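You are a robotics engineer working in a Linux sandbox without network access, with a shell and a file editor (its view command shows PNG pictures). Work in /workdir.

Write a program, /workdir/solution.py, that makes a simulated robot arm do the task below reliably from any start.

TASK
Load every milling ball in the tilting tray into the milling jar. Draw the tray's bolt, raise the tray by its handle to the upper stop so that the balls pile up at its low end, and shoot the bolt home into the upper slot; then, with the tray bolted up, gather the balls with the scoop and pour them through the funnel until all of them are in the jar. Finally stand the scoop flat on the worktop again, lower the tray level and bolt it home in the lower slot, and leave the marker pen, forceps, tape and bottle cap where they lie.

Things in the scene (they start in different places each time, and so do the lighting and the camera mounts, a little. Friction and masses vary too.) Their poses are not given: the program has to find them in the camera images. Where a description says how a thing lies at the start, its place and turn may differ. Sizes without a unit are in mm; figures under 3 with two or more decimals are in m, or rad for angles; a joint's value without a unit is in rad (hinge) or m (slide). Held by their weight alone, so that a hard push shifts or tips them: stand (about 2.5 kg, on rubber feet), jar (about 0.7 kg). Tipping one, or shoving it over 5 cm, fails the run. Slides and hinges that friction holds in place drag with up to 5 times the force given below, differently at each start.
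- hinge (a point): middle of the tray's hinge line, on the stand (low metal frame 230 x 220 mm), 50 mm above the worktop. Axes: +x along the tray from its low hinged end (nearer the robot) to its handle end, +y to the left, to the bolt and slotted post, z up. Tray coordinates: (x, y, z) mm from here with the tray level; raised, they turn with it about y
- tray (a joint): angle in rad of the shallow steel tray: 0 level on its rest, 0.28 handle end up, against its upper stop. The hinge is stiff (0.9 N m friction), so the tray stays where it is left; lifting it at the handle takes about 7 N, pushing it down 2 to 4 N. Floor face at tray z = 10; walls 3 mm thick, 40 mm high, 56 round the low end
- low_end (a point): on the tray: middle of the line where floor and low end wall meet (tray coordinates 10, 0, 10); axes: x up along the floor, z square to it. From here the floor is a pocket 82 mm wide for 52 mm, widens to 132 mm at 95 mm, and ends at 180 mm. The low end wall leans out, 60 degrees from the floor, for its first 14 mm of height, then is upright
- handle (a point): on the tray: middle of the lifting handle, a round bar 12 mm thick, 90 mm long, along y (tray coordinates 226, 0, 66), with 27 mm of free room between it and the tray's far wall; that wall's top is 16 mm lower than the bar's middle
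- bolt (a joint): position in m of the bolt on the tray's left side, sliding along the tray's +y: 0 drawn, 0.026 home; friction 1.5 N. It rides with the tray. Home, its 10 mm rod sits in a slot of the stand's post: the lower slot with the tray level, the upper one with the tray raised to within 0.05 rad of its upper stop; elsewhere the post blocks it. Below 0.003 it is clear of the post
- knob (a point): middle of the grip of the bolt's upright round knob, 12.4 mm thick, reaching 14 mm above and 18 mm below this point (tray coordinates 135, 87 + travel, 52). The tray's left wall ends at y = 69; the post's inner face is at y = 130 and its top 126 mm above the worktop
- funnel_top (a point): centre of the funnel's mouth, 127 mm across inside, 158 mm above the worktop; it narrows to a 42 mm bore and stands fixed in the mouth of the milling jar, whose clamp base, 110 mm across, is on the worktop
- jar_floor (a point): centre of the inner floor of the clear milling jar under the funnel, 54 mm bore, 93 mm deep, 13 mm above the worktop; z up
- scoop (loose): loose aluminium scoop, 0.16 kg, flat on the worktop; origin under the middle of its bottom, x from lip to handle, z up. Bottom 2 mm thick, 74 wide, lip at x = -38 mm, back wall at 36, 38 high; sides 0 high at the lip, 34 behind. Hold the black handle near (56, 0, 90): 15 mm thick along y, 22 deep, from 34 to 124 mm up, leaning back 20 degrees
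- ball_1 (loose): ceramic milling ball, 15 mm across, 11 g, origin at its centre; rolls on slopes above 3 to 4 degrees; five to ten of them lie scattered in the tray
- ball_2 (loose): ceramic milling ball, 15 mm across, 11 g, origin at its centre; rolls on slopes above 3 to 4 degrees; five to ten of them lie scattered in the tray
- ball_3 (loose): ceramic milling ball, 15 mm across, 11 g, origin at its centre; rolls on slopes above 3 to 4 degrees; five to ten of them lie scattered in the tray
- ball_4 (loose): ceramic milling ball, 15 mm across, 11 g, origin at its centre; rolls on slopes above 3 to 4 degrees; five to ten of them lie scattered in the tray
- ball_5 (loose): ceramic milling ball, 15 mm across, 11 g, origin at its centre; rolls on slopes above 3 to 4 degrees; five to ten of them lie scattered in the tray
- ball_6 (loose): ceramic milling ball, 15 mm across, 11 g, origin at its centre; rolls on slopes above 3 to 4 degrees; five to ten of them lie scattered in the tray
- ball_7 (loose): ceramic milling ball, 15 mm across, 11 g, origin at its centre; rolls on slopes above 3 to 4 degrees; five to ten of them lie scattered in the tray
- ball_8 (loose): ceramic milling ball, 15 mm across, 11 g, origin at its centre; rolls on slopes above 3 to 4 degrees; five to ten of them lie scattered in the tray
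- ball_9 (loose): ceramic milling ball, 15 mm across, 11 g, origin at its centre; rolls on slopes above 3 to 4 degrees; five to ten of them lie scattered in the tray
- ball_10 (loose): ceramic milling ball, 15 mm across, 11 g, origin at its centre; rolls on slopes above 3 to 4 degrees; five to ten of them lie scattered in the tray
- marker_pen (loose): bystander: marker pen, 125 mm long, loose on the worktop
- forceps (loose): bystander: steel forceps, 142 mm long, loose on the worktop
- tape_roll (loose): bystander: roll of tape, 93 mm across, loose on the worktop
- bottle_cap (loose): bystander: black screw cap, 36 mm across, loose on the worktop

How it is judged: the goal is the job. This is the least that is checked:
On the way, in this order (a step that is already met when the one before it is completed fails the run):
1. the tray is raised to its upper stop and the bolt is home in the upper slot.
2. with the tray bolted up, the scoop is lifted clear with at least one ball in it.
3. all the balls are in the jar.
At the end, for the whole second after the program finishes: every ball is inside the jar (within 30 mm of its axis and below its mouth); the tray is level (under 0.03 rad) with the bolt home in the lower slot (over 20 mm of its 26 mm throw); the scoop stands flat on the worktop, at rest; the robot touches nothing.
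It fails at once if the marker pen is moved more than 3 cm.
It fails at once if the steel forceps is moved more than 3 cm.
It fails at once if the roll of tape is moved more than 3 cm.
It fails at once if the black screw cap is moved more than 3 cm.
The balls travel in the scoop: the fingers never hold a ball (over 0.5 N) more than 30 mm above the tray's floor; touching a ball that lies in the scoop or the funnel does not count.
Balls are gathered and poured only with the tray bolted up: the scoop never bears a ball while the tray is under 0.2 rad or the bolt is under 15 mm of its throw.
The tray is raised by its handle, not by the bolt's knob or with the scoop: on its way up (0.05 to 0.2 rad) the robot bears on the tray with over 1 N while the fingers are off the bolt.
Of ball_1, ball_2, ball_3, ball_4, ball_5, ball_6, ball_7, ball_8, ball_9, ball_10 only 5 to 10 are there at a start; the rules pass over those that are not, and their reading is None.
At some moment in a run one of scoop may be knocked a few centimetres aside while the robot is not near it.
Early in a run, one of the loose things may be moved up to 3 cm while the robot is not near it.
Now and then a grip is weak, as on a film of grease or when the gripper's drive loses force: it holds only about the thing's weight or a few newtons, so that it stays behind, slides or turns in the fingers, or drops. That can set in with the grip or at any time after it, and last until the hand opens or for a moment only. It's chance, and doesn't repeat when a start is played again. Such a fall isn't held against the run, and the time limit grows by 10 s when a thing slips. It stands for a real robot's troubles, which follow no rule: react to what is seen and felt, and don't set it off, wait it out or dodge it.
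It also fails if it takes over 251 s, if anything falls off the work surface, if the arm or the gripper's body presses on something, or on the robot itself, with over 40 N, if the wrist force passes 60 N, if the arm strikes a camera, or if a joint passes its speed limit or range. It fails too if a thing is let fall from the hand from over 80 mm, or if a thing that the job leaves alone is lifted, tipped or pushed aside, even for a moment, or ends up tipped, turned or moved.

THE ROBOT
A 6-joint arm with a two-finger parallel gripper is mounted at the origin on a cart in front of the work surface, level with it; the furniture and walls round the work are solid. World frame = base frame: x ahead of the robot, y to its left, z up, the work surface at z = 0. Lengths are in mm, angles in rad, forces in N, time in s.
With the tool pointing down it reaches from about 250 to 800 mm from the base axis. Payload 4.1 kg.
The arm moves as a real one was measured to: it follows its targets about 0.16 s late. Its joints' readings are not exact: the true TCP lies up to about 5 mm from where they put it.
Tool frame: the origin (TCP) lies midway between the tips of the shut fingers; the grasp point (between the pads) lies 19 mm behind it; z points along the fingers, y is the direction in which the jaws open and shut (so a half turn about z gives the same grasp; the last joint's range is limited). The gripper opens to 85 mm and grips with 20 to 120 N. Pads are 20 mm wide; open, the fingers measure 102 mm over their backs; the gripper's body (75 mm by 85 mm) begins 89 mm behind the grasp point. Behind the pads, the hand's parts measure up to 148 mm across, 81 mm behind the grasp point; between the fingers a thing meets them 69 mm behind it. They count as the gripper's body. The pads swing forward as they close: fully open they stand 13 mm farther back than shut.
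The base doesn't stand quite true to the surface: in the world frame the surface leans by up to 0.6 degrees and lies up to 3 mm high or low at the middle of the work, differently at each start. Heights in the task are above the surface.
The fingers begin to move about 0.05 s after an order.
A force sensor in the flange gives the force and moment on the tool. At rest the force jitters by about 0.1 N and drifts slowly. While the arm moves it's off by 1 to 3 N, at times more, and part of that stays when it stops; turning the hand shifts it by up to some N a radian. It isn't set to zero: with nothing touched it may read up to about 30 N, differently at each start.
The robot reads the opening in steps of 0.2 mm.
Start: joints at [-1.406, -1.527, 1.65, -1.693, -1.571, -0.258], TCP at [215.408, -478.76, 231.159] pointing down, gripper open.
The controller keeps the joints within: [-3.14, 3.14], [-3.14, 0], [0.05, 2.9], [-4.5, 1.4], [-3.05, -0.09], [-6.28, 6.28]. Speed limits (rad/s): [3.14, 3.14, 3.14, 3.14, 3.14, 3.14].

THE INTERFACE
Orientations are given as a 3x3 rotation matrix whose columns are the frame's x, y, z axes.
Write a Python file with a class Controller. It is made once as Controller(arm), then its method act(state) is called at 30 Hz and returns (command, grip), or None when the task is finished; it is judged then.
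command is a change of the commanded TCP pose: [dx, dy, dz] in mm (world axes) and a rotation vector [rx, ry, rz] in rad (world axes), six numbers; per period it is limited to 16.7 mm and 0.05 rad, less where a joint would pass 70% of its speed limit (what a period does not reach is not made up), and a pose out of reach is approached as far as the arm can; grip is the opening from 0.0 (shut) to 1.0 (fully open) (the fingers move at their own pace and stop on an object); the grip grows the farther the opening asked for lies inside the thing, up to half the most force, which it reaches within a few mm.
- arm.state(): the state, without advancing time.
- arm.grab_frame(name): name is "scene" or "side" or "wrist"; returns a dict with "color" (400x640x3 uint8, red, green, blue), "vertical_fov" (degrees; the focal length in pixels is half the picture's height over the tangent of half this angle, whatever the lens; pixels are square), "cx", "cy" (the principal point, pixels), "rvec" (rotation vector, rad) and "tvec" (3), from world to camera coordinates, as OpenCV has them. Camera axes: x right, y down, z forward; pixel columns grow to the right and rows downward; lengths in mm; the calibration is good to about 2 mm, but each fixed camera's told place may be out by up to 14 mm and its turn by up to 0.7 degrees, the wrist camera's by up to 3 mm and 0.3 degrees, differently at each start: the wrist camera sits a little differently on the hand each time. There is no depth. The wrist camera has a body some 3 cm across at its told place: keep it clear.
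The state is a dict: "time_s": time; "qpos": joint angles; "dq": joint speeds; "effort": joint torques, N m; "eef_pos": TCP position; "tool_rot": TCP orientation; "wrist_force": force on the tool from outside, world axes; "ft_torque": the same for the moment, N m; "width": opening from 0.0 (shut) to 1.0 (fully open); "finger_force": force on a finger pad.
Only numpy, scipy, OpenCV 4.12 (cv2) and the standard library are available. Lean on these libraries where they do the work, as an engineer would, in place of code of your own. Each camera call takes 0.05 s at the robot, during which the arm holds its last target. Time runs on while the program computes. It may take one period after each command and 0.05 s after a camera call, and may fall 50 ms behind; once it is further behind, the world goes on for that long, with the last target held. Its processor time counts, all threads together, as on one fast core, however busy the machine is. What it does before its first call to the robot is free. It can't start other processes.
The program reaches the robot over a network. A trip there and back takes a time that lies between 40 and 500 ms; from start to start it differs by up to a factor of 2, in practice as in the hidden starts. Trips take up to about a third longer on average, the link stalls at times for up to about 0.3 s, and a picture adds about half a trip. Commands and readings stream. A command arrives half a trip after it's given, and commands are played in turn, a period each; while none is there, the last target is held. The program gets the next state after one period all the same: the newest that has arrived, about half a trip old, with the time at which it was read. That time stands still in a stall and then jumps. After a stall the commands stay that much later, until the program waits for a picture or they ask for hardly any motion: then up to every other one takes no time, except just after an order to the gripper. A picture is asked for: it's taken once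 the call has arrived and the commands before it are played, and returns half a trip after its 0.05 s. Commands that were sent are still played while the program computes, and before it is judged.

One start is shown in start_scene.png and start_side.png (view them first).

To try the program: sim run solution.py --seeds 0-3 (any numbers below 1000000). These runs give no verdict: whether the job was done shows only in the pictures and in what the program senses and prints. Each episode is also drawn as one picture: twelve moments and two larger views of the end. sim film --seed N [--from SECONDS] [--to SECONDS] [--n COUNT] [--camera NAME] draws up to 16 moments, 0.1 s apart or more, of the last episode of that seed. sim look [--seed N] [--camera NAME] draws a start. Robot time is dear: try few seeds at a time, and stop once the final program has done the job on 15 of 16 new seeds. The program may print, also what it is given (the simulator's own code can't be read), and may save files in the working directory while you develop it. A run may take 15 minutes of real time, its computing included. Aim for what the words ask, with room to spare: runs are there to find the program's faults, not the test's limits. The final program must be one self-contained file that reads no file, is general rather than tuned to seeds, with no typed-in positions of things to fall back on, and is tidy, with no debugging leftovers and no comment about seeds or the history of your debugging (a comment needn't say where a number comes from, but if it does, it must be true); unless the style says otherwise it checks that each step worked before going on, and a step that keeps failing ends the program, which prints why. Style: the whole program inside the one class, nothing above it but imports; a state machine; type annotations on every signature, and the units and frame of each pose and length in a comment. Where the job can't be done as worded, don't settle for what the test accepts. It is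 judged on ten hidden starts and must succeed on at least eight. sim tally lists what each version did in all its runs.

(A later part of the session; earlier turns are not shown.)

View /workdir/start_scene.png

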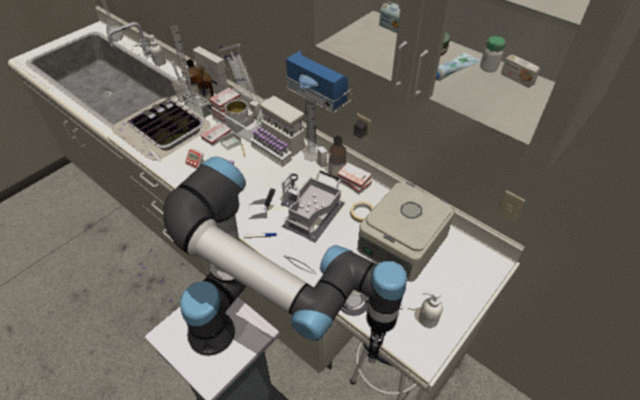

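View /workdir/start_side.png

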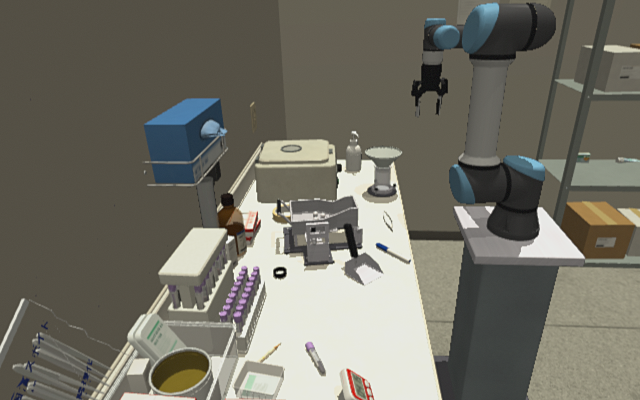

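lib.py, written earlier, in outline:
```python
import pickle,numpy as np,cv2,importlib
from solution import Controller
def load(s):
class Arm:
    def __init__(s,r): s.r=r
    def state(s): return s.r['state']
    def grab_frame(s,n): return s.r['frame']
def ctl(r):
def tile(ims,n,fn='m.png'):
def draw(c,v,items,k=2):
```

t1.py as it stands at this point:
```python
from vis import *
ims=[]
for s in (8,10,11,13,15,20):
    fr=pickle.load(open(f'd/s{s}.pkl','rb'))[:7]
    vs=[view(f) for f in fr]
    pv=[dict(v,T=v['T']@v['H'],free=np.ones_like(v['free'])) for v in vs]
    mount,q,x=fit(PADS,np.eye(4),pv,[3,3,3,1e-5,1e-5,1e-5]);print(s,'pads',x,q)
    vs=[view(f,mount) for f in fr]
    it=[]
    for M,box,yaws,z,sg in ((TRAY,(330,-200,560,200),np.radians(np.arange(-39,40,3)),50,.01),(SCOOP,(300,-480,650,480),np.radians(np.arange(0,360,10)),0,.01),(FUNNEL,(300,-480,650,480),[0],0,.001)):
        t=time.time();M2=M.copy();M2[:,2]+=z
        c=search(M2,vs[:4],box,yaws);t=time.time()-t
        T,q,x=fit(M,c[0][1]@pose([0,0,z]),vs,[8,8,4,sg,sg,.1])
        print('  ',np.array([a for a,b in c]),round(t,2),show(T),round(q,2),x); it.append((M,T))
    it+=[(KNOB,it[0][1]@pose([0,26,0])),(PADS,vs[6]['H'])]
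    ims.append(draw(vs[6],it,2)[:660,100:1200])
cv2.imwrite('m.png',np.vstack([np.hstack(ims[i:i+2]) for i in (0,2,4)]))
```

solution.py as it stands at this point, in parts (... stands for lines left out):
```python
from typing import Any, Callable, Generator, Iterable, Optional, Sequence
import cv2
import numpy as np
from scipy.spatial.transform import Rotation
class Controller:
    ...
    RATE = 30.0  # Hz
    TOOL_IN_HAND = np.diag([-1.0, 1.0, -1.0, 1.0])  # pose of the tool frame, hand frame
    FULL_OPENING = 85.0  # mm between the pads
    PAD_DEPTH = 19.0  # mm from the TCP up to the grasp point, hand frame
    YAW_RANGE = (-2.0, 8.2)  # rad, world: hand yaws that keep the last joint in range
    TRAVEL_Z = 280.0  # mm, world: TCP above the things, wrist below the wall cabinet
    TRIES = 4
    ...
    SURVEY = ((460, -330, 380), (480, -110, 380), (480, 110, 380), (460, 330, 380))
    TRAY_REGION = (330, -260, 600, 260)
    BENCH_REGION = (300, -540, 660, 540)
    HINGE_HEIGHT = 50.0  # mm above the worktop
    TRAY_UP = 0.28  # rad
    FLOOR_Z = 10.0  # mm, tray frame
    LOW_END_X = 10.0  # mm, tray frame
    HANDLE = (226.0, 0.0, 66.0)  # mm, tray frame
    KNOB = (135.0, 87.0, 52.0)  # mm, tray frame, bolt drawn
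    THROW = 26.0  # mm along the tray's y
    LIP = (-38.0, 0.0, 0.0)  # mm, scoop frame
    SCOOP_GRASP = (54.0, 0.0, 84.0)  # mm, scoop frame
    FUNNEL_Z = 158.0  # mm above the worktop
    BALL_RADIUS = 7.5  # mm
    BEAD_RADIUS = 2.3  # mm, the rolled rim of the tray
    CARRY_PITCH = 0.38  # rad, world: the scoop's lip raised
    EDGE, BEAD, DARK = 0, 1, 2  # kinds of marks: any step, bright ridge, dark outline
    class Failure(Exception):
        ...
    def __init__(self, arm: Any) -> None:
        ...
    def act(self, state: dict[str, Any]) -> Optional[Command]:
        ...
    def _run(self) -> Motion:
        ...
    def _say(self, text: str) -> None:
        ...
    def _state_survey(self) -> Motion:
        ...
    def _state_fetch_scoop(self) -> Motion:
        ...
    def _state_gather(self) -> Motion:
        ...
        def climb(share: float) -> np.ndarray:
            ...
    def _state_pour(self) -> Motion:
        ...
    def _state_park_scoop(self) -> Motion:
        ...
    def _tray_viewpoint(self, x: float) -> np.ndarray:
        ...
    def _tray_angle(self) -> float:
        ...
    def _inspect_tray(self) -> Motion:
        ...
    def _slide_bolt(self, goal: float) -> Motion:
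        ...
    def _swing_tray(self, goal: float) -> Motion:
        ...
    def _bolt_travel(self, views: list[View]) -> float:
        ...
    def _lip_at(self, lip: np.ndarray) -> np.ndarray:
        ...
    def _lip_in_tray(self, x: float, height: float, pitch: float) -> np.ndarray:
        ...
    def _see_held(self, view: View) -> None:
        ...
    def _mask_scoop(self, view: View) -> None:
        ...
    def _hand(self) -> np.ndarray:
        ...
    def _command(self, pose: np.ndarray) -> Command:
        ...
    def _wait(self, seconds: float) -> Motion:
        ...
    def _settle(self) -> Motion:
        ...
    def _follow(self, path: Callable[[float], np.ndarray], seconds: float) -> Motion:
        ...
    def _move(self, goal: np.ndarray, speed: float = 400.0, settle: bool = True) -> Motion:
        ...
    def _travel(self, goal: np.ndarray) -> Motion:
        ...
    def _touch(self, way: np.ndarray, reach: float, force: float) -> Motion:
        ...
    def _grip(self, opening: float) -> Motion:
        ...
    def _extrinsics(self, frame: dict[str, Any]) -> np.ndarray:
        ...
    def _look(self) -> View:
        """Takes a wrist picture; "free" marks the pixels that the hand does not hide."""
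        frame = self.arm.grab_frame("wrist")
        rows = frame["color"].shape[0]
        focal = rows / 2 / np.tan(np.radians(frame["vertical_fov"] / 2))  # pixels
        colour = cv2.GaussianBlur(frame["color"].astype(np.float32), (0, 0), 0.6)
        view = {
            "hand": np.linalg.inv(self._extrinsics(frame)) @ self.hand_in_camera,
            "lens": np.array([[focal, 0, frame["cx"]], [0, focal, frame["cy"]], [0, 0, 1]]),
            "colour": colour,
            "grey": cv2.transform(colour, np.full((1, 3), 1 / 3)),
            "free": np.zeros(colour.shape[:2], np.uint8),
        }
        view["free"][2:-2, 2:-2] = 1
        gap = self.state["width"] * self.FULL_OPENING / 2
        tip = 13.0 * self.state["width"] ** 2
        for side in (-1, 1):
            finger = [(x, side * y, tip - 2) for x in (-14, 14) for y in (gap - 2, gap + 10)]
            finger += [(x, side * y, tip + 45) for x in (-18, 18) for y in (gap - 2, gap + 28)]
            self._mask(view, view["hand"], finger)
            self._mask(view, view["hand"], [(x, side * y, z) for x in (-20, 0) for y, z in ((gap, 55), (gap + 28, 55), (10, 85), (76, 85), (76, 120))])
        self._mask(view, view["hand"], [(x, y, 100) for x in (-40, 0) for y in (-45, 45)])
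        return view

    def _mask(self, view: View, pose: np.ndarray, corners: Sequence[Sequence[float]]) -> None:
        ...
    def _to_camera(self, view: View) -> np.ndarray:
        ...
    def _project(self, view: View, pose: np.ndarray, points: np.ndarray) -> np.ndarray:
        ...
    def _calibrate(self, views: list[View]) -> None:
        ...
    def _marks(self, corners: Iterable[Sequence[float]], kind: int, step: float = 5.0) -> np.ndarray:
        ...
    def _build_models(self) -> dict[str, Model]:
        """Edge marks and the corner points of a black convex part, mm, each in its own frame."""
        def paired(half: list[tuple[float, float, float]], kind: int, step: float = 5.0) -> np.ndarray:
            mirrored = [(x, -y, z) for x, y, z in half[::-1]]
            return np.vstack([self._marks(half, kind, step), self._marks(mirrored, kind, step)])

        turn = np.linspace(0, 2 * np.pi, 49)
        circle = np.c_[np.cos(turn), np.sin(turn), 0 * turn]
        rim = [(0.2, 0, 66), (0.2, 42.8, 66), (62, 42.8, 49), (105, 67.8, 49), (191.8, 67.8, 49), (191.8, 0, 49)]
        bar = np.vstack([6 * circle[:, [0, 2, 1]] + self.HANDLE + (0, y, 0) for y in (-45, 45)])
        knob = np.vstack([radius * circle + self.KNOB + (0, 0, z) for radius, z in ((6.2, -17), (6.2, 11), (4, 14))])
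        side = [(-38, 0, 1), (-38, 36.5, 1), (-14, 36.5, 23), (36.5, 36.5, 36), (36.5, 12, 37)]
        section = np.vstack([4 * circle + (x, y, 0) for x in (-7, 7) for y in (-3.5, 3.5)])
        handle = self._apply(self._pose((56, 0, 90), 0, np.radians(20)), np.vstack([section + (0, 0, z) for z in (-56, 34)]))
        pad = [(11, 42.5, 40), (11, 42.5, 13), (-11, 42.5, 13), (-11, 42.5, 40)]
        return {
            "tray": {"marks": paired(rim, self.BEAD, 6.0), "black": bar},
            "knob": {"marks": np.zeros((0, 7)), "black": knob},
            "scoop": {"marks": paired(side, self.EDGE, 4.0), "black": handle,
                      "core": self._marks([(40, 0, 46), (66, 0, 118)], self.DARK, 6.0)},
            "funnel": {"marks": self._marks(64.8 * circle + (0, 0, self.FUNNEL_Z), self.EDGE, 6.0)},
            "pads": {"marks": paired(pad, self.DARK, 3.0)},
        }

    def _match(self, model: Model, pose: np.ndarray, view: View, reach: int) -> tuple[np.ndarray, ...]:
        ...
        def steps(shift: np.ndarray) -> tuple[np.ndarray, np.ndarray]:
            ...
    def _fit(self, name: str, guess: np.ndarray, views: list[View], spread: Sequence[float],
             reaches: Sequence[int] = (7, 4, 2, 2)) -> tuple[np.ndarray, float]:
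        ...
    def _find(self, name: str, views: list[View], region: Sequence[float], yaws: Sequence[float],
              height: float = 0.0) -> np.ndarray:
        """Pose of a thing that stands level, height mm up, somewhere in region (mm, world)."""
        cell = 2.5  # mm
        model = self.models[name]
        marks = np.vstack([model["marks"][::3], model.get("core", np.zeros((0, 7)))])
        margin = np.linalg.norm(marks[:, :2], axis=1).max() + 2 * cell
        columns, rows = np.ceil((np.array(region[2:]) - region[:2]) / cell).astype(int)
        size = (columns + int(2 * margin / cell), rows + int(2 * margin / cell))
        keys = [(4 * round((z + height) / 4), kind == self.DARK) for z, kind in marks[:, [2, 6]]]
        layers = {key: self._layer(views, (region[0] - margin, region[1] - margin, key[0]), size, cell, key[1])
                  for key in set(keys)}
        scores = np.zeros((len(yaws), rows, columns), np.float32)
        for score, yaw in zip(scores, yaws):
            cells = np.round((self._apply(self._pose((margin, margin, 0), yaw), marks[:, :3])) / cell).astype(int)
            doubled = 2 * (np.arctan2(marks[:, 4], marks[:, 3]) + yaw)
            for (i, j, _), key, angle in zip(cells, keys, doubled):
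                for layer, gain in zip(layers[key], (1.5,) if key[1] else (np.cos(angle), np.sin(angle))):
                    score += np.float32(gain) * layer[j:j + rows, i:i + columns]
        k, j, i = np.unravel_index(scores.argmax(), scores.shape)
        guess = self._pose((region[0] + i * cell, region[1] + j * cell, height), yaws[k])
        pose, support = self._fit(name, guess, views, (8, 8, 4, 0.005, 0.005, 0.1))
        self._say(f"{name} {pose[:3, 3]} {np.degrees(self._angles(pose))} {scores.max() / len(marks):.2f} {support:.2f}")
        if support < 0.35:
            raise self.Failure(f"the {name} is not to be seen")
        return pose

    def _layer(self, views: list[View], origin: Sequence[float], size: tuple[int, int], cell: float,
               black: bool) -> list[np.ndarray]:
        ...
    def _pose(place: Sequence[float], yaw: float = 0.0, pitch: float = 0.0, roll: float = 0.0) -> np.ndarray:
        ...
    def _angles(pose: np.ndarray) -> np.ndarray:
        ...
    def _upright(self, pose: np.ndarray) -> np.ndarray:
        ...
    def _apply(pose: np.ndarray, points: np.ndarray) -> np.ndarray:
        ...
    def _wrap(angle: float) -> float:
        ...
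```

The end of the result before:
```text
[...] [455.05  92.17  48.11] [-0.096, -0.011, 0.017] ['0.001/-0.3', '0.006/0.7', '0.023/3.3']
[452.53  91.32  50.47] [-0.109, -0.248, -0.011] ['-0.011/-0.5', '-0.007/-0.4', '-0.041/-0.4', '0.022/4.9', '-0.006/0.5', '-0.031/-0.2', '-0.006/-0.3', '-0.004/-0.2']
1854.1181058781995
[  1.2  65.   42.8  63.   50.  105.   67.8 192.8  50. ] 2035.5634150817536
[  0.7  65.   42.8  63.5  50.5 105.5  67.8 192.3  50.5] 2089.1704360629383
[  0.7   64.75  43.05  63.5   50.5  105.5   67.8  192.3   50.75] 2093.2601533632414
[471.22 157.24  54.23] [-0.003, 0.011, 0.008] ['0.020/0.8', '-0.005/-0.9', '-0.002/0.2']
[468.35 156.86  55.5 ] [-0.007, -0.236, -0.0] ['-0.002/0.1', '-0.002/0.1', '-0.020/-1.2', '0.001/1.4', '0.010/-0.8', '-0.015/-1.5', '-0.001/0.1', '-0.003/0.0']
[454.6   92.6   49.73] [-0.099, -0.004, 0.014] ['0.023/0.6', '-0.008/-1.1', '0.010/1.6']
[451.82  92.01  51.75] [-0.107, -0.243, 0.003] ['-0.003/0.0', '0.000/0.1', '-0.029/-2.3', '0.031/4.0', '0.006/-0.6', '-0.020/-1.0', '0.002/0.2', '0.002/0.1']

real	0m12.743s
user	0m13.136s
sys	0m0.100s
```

```bash
cd /workdir; cat > t6.py <<'E'
from lib import *
from scipy.optimize import least_squares
import sys
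def corners(g):
    h=[(g[0],0,g[1]),(g[0],g[2],g[1]),(g[3],g[2],g[4]),(g[5],g[6],g[8]),(g[7],g[6],g[8]),(g[7],0,g[8])]
    return np.array(h+[(x,-y,z) for x,y,z in h[::-1]][1:])
fr=np.concatenate([i+(np.arange(n)+.5)/n for i,n in enumerate([7,10,8,14,11,11,14,8,10,7])])
def marks(g):
    C=corners(g);i=fr.astype(int);d=C[i+1]-C[i];return np.c_[C[i]+d*(fr-i)[:,None],d/np.linalg.norm(d,axis=1)[:,None],np.ones(len(i))]
g0=np.array([.4,66,42.8,62,50,105,67.8,191.8,50])
for s in map(int,sys.argv[1:]):
    V=load(s)['view'];D=[]
    for i,r in enumerate(V):
        if i not in (1,2,4,5,6,7,8,13,14,18,22,23,24,25,26): continue
        c,v=ctl(r);c.held=V[13]['held'];c.mount=V[13]['mount']
        if r['state']['width']<.3: c._mask_scoop(v)
        up=6<i<25;M=marks(g0);c.models['tray']['marks']=M
        T,q=c._fit('tray',V[7]['stand']@c._pose((0,0,0),0,-.27*up),[v],(4,4,4,.01,.02,.01))
        # correspondences: rim marks, then bar silhouettes
        bar=c.models['tray']['black'];R=[]
        eye=np.linalg.inv(c._to_camera(v)@T)[:3,3];ax=np.array([(226,y,66.) for y in np.arange(-38,39,4)]);B=[]
        for sg in (1,-1):
            t=np.tile([0,sg,0.],(len(ax),1));n=np.cross(t,ax-eye);n/=np.linalg.norm(n,axis=1)[:,None];B.append(np.c_[ax+6*n,t,np.full(len(ax),2)])
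        B=np.vstack(B);A=np.vstack([M,B])
        vv=dict(v,free=np.ones_like(v['free']));J,f,w=c._match({'marks':A},T,vv,2)
        uv=c._project(v,T,A[:,:3]);t=c._project(v,T,A[:,:3]+A[:,3:6])-uv;t/=np.linalg.norm(t,axis=1)[:,None];n=np.c_[t[:,1],-t[:,0]]
        ins=(uv[:,0]>8)&(uv[:,0]<632)&(uv[:,1]>8)&(uv[:,1]<392)
        er=cv2.erode(v['free'],np.ones((13,13),np.uint8));ok=ins&(er[np.clip(uv[:,1],0,399).astype(int),np.clip(uv[:,0],0,639).astype(int)]>0)
        F=np.zeros(len(A));W=F.copy()
        for k in np.where(ok)[0]:
            _,f,w=c._match({'marks':A[k:k+1]},T,vv,2)
            if len(f): F[k],W[k]=f[0],w[0]
        D.append((v,up,uv+n*F[:,None],n,W,B[:,:3]))
    st=V[7]['stand'];m0=c.mount.copy();P=lambda x:c._pose(x[:3],*x[3:6])
    def res(x):
        c.mount=m0@P(x[6:12]);g=g0+x[14:23];M=marks(g)[:,:3];out=[]
        for k,(v,up,tg,n,W,B) in enumerate(D):
            K=v['lens'].copy();K[0,0]*=1+x[12];K[1,1]*=1+x[12]
            T=P(np.r_[x[23+3*k:26+3*k],0,0,0])@st@P(x[:6])@c._pose((0,0,0),0,-(.28+x[13])*up)
            out.append(((c._project(dict(v,lens=K),T,np.vstack([M,B]))-tg)*n).sum(1)*W)
        e=np.concatenate(out);e=np.sign(e)*np.sqrt(np.log1p((e/.5)**2))
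        return np.r_[e,x[6:9]/2,x[9:12]/.004,x[12]/FS,x[13]/AS,x[14:23]/1.5,x[23:]/.4]
    for FS,AS in ((1e-5,1e-5),(.02,1e-5),(.02,.03)):
        r=least_squares(res,np.zeros(23+3*len(D)),x_scale='jac',max_nfev=25);x=r.x
        print(s,round(r.cost),'st',x[:3],np.degrees(x[3:6]),'mnt',x[6:9],np.degrees(x[9:12]),f'f {x[12]:.4f} a {x[13]:.4f}',g0+x[14:23])
    print(x[23:].reshape(-1,3).T)
E
time python3 t6.py 13 15
```

```text
13 276 st [ 1.91 -1.72 -2.08] [ 0.08 -0.07  0.17] mnt [ 1.15  1.14 -1.61] [-0.13 -0.14 -0.13] f 0.0000 a -0.0000 [ -1.45  68.69  43.42  61.66  51.86 103.74  68.82 191.92  49.88]
13 276 st [ 1.82 -1.74 -2.19] [ 0.09 -0.02  0.15] mnt [ 1.27  1.17 -1.78] [-0.14 -0.14 -0.16] f 0.0016 a -0.0000 [ -1.39  68.66  43.41  61.69  51.84 103.77  68.8  191.92  49.91]
13 276 st [ 1.73 -1.72 -2.02] [ 0.09 -0.04  0.14] mnt [ 1.18  1.14 -1.7 ] [-0.13 -0.16 -0.16] f 0.0011 a -0.0015 [ -1.34  68.67  43.39  61.72  51.91 103.79  68.78 191.92  49.95]
[[ 0.13  0.7  -0.48  0.94  0.62 -0.08  0.02 -0.29 -0.11 -0.02 -0.5   0.01 -0.2  -0.36 -0.39]
 [-0.29  0.5  -0.22  0.03  0.24  0.06  0.03  0.13 -0.24  0.03 -0.    0.03 -0.22 -0.06 -0.02]
 [ 0.    0.09 -0.57 -0.13  0.17 -0.07 -0.09  0.15  0.45 -0.22 -0.07 -0.08 -0.08  0.19  0.25]]
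15 303 st [ 1.07 -3.36  0.46] [-0.04  0.24  0.07] mnt [ 1.89  0.83 -2.69] [-0.15 -0.24 -0.34] f -0.0000 a -0.0000 [ -1.17  68.34  43.27  61.43  51.21 104.05  68.45 192.16  50.26]
15 303 st [ 1.2  -3.33  0.65] [-0.04  0.19  0.11] mnt [ 1.68  0.81 -2.32] [-0.15 -0.23 -0.32] f -0.0031 a -0.0000 [ -1.29  68.38  43.3   61.36  51.22 103.99  68.49 192.17  50.22]
15 301 st [ 0.79 -3.18  1.32] [-0.05  0.13  0.11] mnt [ 1.35  0.64 -1.88] [-0.14 -0.27 -0.31] f -0.0057 a -0.0069 [ -1.    68.54  43.22  61.58  51.71 104.03  68.42 192.17  50.44]
[[-0.27  0.78 -0.45  0.54  0.4  -0.21 -0.02 -0.47  0.2  -0.09 -0.09  0.01 -0.08 -0.12 -0.13]
 [-0.2   0.21  0.77  0.6   0.01  0.13  0.02 -0.23  0.31 -0.03 -0.06 -0.05 -0.49 -0.48 -0.5 ]
 [-0.07 -0.01 -0.66  0.23  0.11  0.02 -0.09  0.46 -0.27 -0.08  0.43 -0.13 -0.21  0.13  0.16]]

real	0m13.946s
user	0m50.247s
sys	0m0.104s
```

```bash
cd /workdir; python3 - <<'E'
s=open('solution.py').read()
s=s.replace("rim = [(0.2, 0, 66), (0.2, 42.8, 66), (62, 42.8, 49), (105, 67.8, 49), (191.8, 67.8, 49), (191.8, 0, 49)]","rim = [(-1.1, 0, 68.3), (-1.1, 43.3, 68.3), (61.6, 43.3, 51.3), (104, 68.5, 50.2), (192, 68.5, 50.2), (192, 0, 50.2)]")
s=s.replace("pad = [(11, 42.5, 40), (11, 42.5, 13), (-11, 42.5, 13), (-11, 42.5, 40)]","pad = [(10.8, 43, 40), (10.8, 43, 13), (-10.8, 43, 13), (-10.8, 43, 40)]")
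s=s.replace("for y in (gap - 2, gap + 10)]","for y in (gap, gap + 10)]").replace("for y in (gap - 2, gap + 28)]","for y in (gap, gap + 28)]")
open('solution.py','w').write(s)
E
cat > t7.py <<'E'
from lib import *
turn=np.linspace(0,2*np.pi,49);circle=np.c_[np.cos(turn),np.sin(turn),0*turn]
def paired(c,h,k,st): return np.vstack([c._marks(h,k,st),c._marks([(x,-y,z) for x,y,z in h[::-1]],k,st)])
def scoop(c,g):
    side=[(g[0],0,1),(g[0],g[1],1),(g[2],g[1],g[3]),(g[4],g[1],g[5]),(g[4],12,g[6])]
    sec=np.vstack([4*circle+(x,y,0) for x in (-g[7],g[7]) for y in (-g[8],g[8])])
    pts=np.vstack([sec+(0,0,g[9]+g[11]),sec+(0,0,g[10]-g[11]),sec*(1-g[11]/11,1-g[11]/7.5,0)+(0,0,g[9]),sec*(1-g[11]/11,1-g[11]/7.5,0)+(0,0,g[10])])
    return {'marks':paired(c,side,0,4.),'black':c._apply(c._pose((56,0,90),0,np.radians(20)),pts)}
S=[];base=None
for s in (13,15):
    V=load(s)['view'];c,_=ctl(V[9]);c.mount=np.eye(4);c._calibrate([ctl(V[i])[1] for i in range(4)])
    S.append([c,[ctl(V[i])[1] for i in (9,10,11)],V[11]['scoop']]); base=V[9]
    S.append([c,[ctl(V[i])[1] for i in range(4)],V[9]['scoop']])
for s in (8,10,11,20):
    fr=pickle.load(open(f'd/s{s}.pkl','rb'))[:7];vs=[]
    for f in fr: c,v=ctl(dict(base,frame=f,state=f['st']));vs.append(v)
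    c.mount=np.eye(4);c._calibrate(vs);S.append([c,vs,c._find('scoop',vs[:4],c.BENCH_REGION,np.arange(0,6.28,.17))])
def cost(g,vb=False):
    tot=0
    for e in S:
        c,vs,T=e;c.models['scoop']=scoop(c,g);T,q=c._fit('scoop',T,vs,(5,5,5,.005,.005,.05),(3,2,2))
        if vb: e[2]=T;print(T[:3,3],q)
        n=0;t=0
        for v in vs:
            J,f,w=c._match(c.models['scoop'],T,v,2);t+=np.sum(w*np.exp(-f**2/.8));n+=len(w)
        tot+=t/n
    return tot
g=np.array([-38,36.5,-14,23,36.5,36,37,7,3.5,-56,34,1.]);cost(g,1);best=cost(g)
for st in (2,1,.5):
    for d in np.eye(12):
        for sg in (1,-1):
            while (x:=cost(g+sg*st*d))>best+.003: best=x;g=g+sg*st*d
    print(g,best);cost(g,st<1)
ims=[]
for c,vs,T in S[:1]+S[2:3]+S[4:6]:
  for v in (vs[-1],vs[-2]):
    u=c._project(v,T,np.array([[20,0,50.]]))[0];x,y=int(np.clip(u[0]-70,0,500)),int(np.clip(u[1]-110,0,150))
    v=dict(v,colour=255*(v['colour']/255)**.6*(.8+.2*v['free'][...,None]));ims.append(draw(c,v,[('scoop',T)],3)[3*y:3*y+750,3*x:3*x+420])
tile(ims,4)
E
time python3 t7.py
```

View /workdir/m.png

```text
  47.1 s  mount [-1.57  2.13  0.99] 0.9750000238418579
  49.2 s  mount [-1.94 -2.21  1.22] 0.9649999737739563
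  16.5 s  mount [-0.86 -0.45  0.46] 0.9932011961936951
  16.5 s  scoop [424.5  368.16  -2.82] [-1.64 -0.17  0.27] 0.64 0.75
  16.1 s  mount [ 0.02 -1.39 -1.89] 0.9829227328300476
  16.1 s  scoop [ 450.99 -229.67    0.06] [ 6.57 -0.36 -0.23] 0.63 0.77
  16.4 s  mount [ 0.7   1.53 -1.12] 0.9942857027053833
  16.4 s  scoop [ 571.33 -361.59    6.83] [100.28   0.11  -0.14] 0.51 0.31
Traceback (most recent call last):
  File "/workdir/t7.py", line 17, in <module>
    c.mount=np.eye(4);c._calibrate(vs);S.append([c,vs,c._find('scoop',vs[:4],c.BENCH_REGION,np.arange(0,6.28,.17))])
                                                      ~~~~~~~^^^^^^^^^^^^^^^^^^^^^^^^^^^^^^^^^^^^^^^^^^^^^^^^^^^^^
  File "/workdir/solution.py", line 565, in _find
    raise self.Failure(f"the {name} is not to be seen")
solution.Controller.Failure: the scoop is not to be seen

real	0m1.796s
user	0m2.044s
sys	0m0.282s
```

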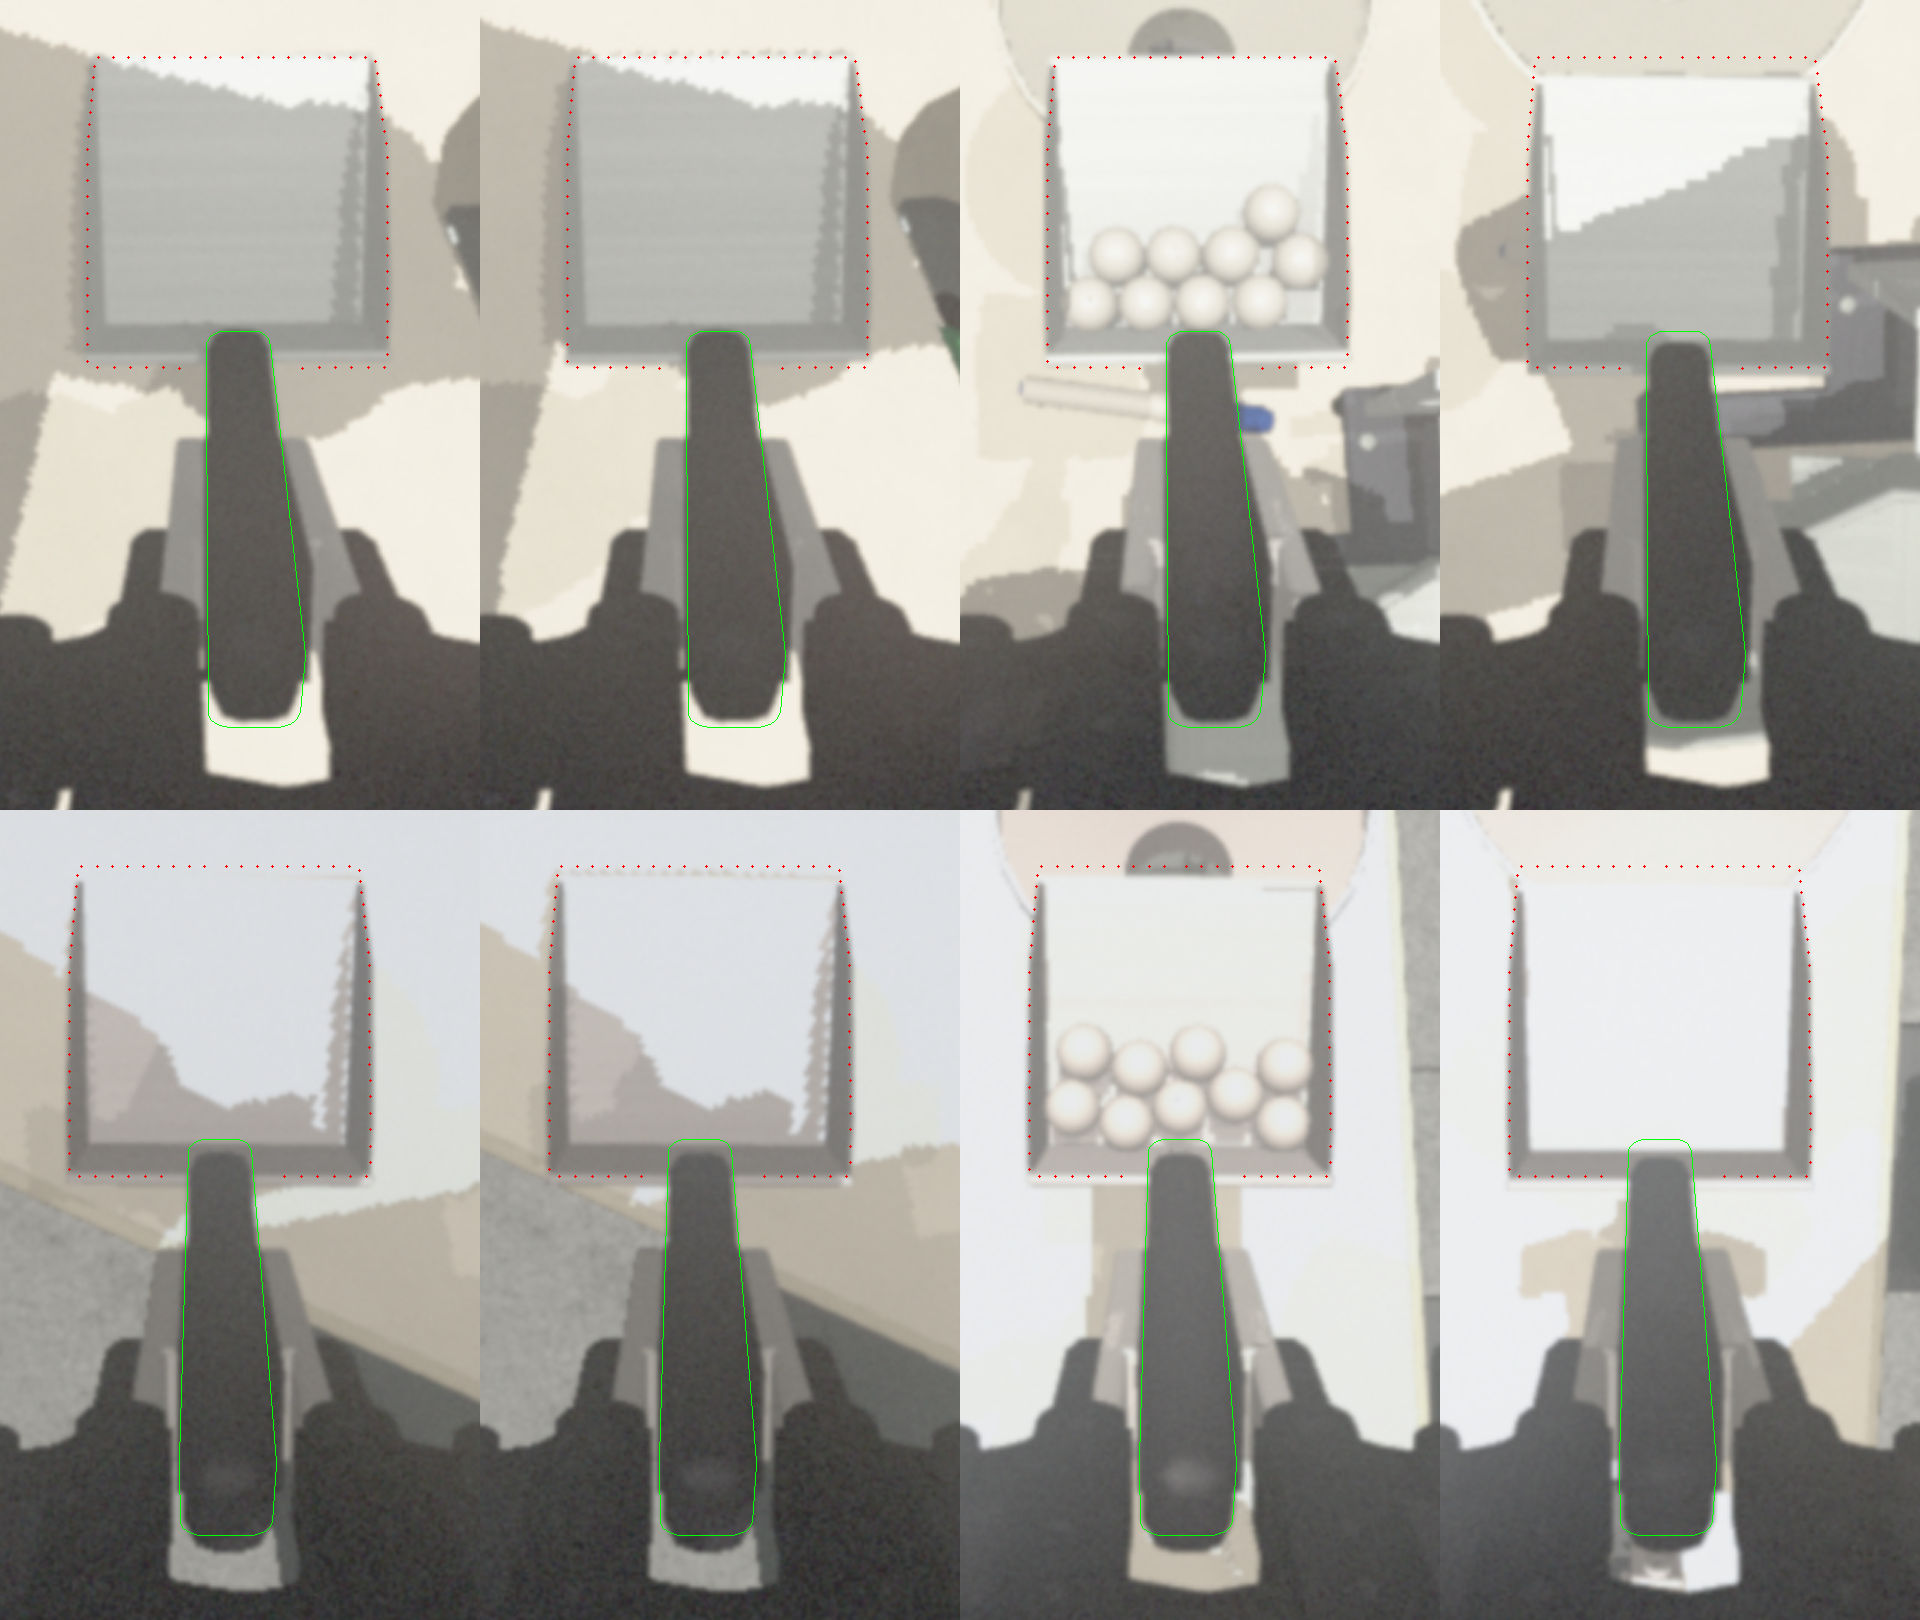

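```bash
cd /workdir; python3 - <<'E'
s=open('solution.py').read()
a=s.index("        k, j, i = np.unravel_index(scores.argmax()"); b=s.index("        if support < 0.35:")
s=s[:a]+'''        fits = []
        for _ in range(8):
            k, j, i = np.unravel_index(scores.argmax(), scores.shape)
            guess = self._pose((region[0] + i * cell, region[1] + j * cell, height), yaws[k])
            fits.append((*self._fit(name, guess, views, (8, 8, 3, 0.005, 0.005, 0.1)), scores.max() / len(marks)))
            scores[np.cos(np.array(yaws) - yaws[k]) > 0.8, max(j - 12, 0):j + 13, max(i - 12, 0):i + 13] = -np.inf
        pose, support, _ = max(fits, key=lambda fit: fit[1] + 0.5 * fit[2])
        self._say(f"{name} {pose[:3, 3]} {np.degrees(self._angles(pose))} {np.array([f[1:] for f in fits]).T}")
'''+s[b:]
open('solution.py','w').write(s)
E
rm m.png; time python3 t7.py
```

View /workdir/m.png

```text
  47.1 s  mount [-1.57  2.13  0.99] 0.9750000238418579
  49.2 s  mount [-1.94 -2.21  1.22] 0.9649999737739563
  16.5 s  mount [-0.86 -0.45  0.46] 0.9932011961936951
  16.5 s  scoop [424.48 368.14  -2.79] [-1.62 -0.16  0.28] [[0.74 0.29 0.31 0.28 0.24 0.2  0.22 0.23]
 [0.64 0.51 0.48 0.47 0.46 0.44 0.43 0.42]]
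  16.1 s  mount [ 0.02 -1.39 -1.89] 0.9829227328300476
  16.1 s  scoop [ 450.99 -229.67    0.06] [ 6.57 -0.36 -0.23] [[0.78 0.24 0.37 0.45 0.25 0.24 0.39 0.22]
 [0.63 0.49 0.44 0.42 0.41 0.4  0.36 0.36]]
  16.4 s  mount [ 0.7   1.53 -1.12] 0.9942857027053833
  16.4 s  scoop [382.66 247.1   -7.43] [-176.52    0.41   -0.1 ] [[0.29 0.83 0.31 0.27 0.26 0.22 0.17 0.23]
 [0.51 0.5  0.48 0.46 0.43 0.43 0.42 0.42]]
  16.6 s  mount [-1.55  0.62  0.63] 0.9984696507453918
  16.6 s  scoop [371.91 447.84  -6.78] [-47.7   -0.24   0.23] [[0.84 0.25 0.28 0.28 0.29 0.19 0.3  0.38]
 [0.55 0.41 0.35 0.3  0.26 0.24 0.21 0.21]]
[ 512.63 -152.49    1.12] 0.6717404127120972
[ 500.19 -111.54   -5.38] 0.8076211810112
[395.78 447.91   3.47] 0.6827312111854553
[467.41 461.7   -4.75] 0.8554696440696716
[424.04 367.77  -1.94] 0.7192178964614868
[ 450.65 -229.72   -0.24] 0.7738354802131653
[382.93 246.79  -7.58] 0.826192319393158
[371.8  447.76  -6.35] 0.7871177196502686
[-38.   36.5 -14.   23.   32.5  36.   37.    7.    3.5 -56.   34.    1. ] 5.276449032600975
[-38.   36.5 -14.   23.   32.5  36.   37.    6.    3.5 -58.   34.    1. ] 5.589391624270797
[-38.   36.5 -14.   23.   32.5  36.   37.    6.    3.5 -58.   34.    1. ] 5.589391624270797
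[ 512.27 -152.49    3.06] 0.7811458706855774
[ 498.86 -113.25   -3.04] 0.849890410900116
[392.98 446.49   5.46] 0.7655701637268066
[466.82 461.35  -4.54] 0.7912805676460266
[425.07 367.87  -1.71] 0.8208572268486023
[ 451.36 -229.35    0.5 ] 0.8323389291763306
[382.75 246.25  -6.29] 0.8790360689163208
[371.96 447.34  -5.64] 0.8313985466957092

real	0m14.708s
user	0m15.003s
sys	0m0.355s
```

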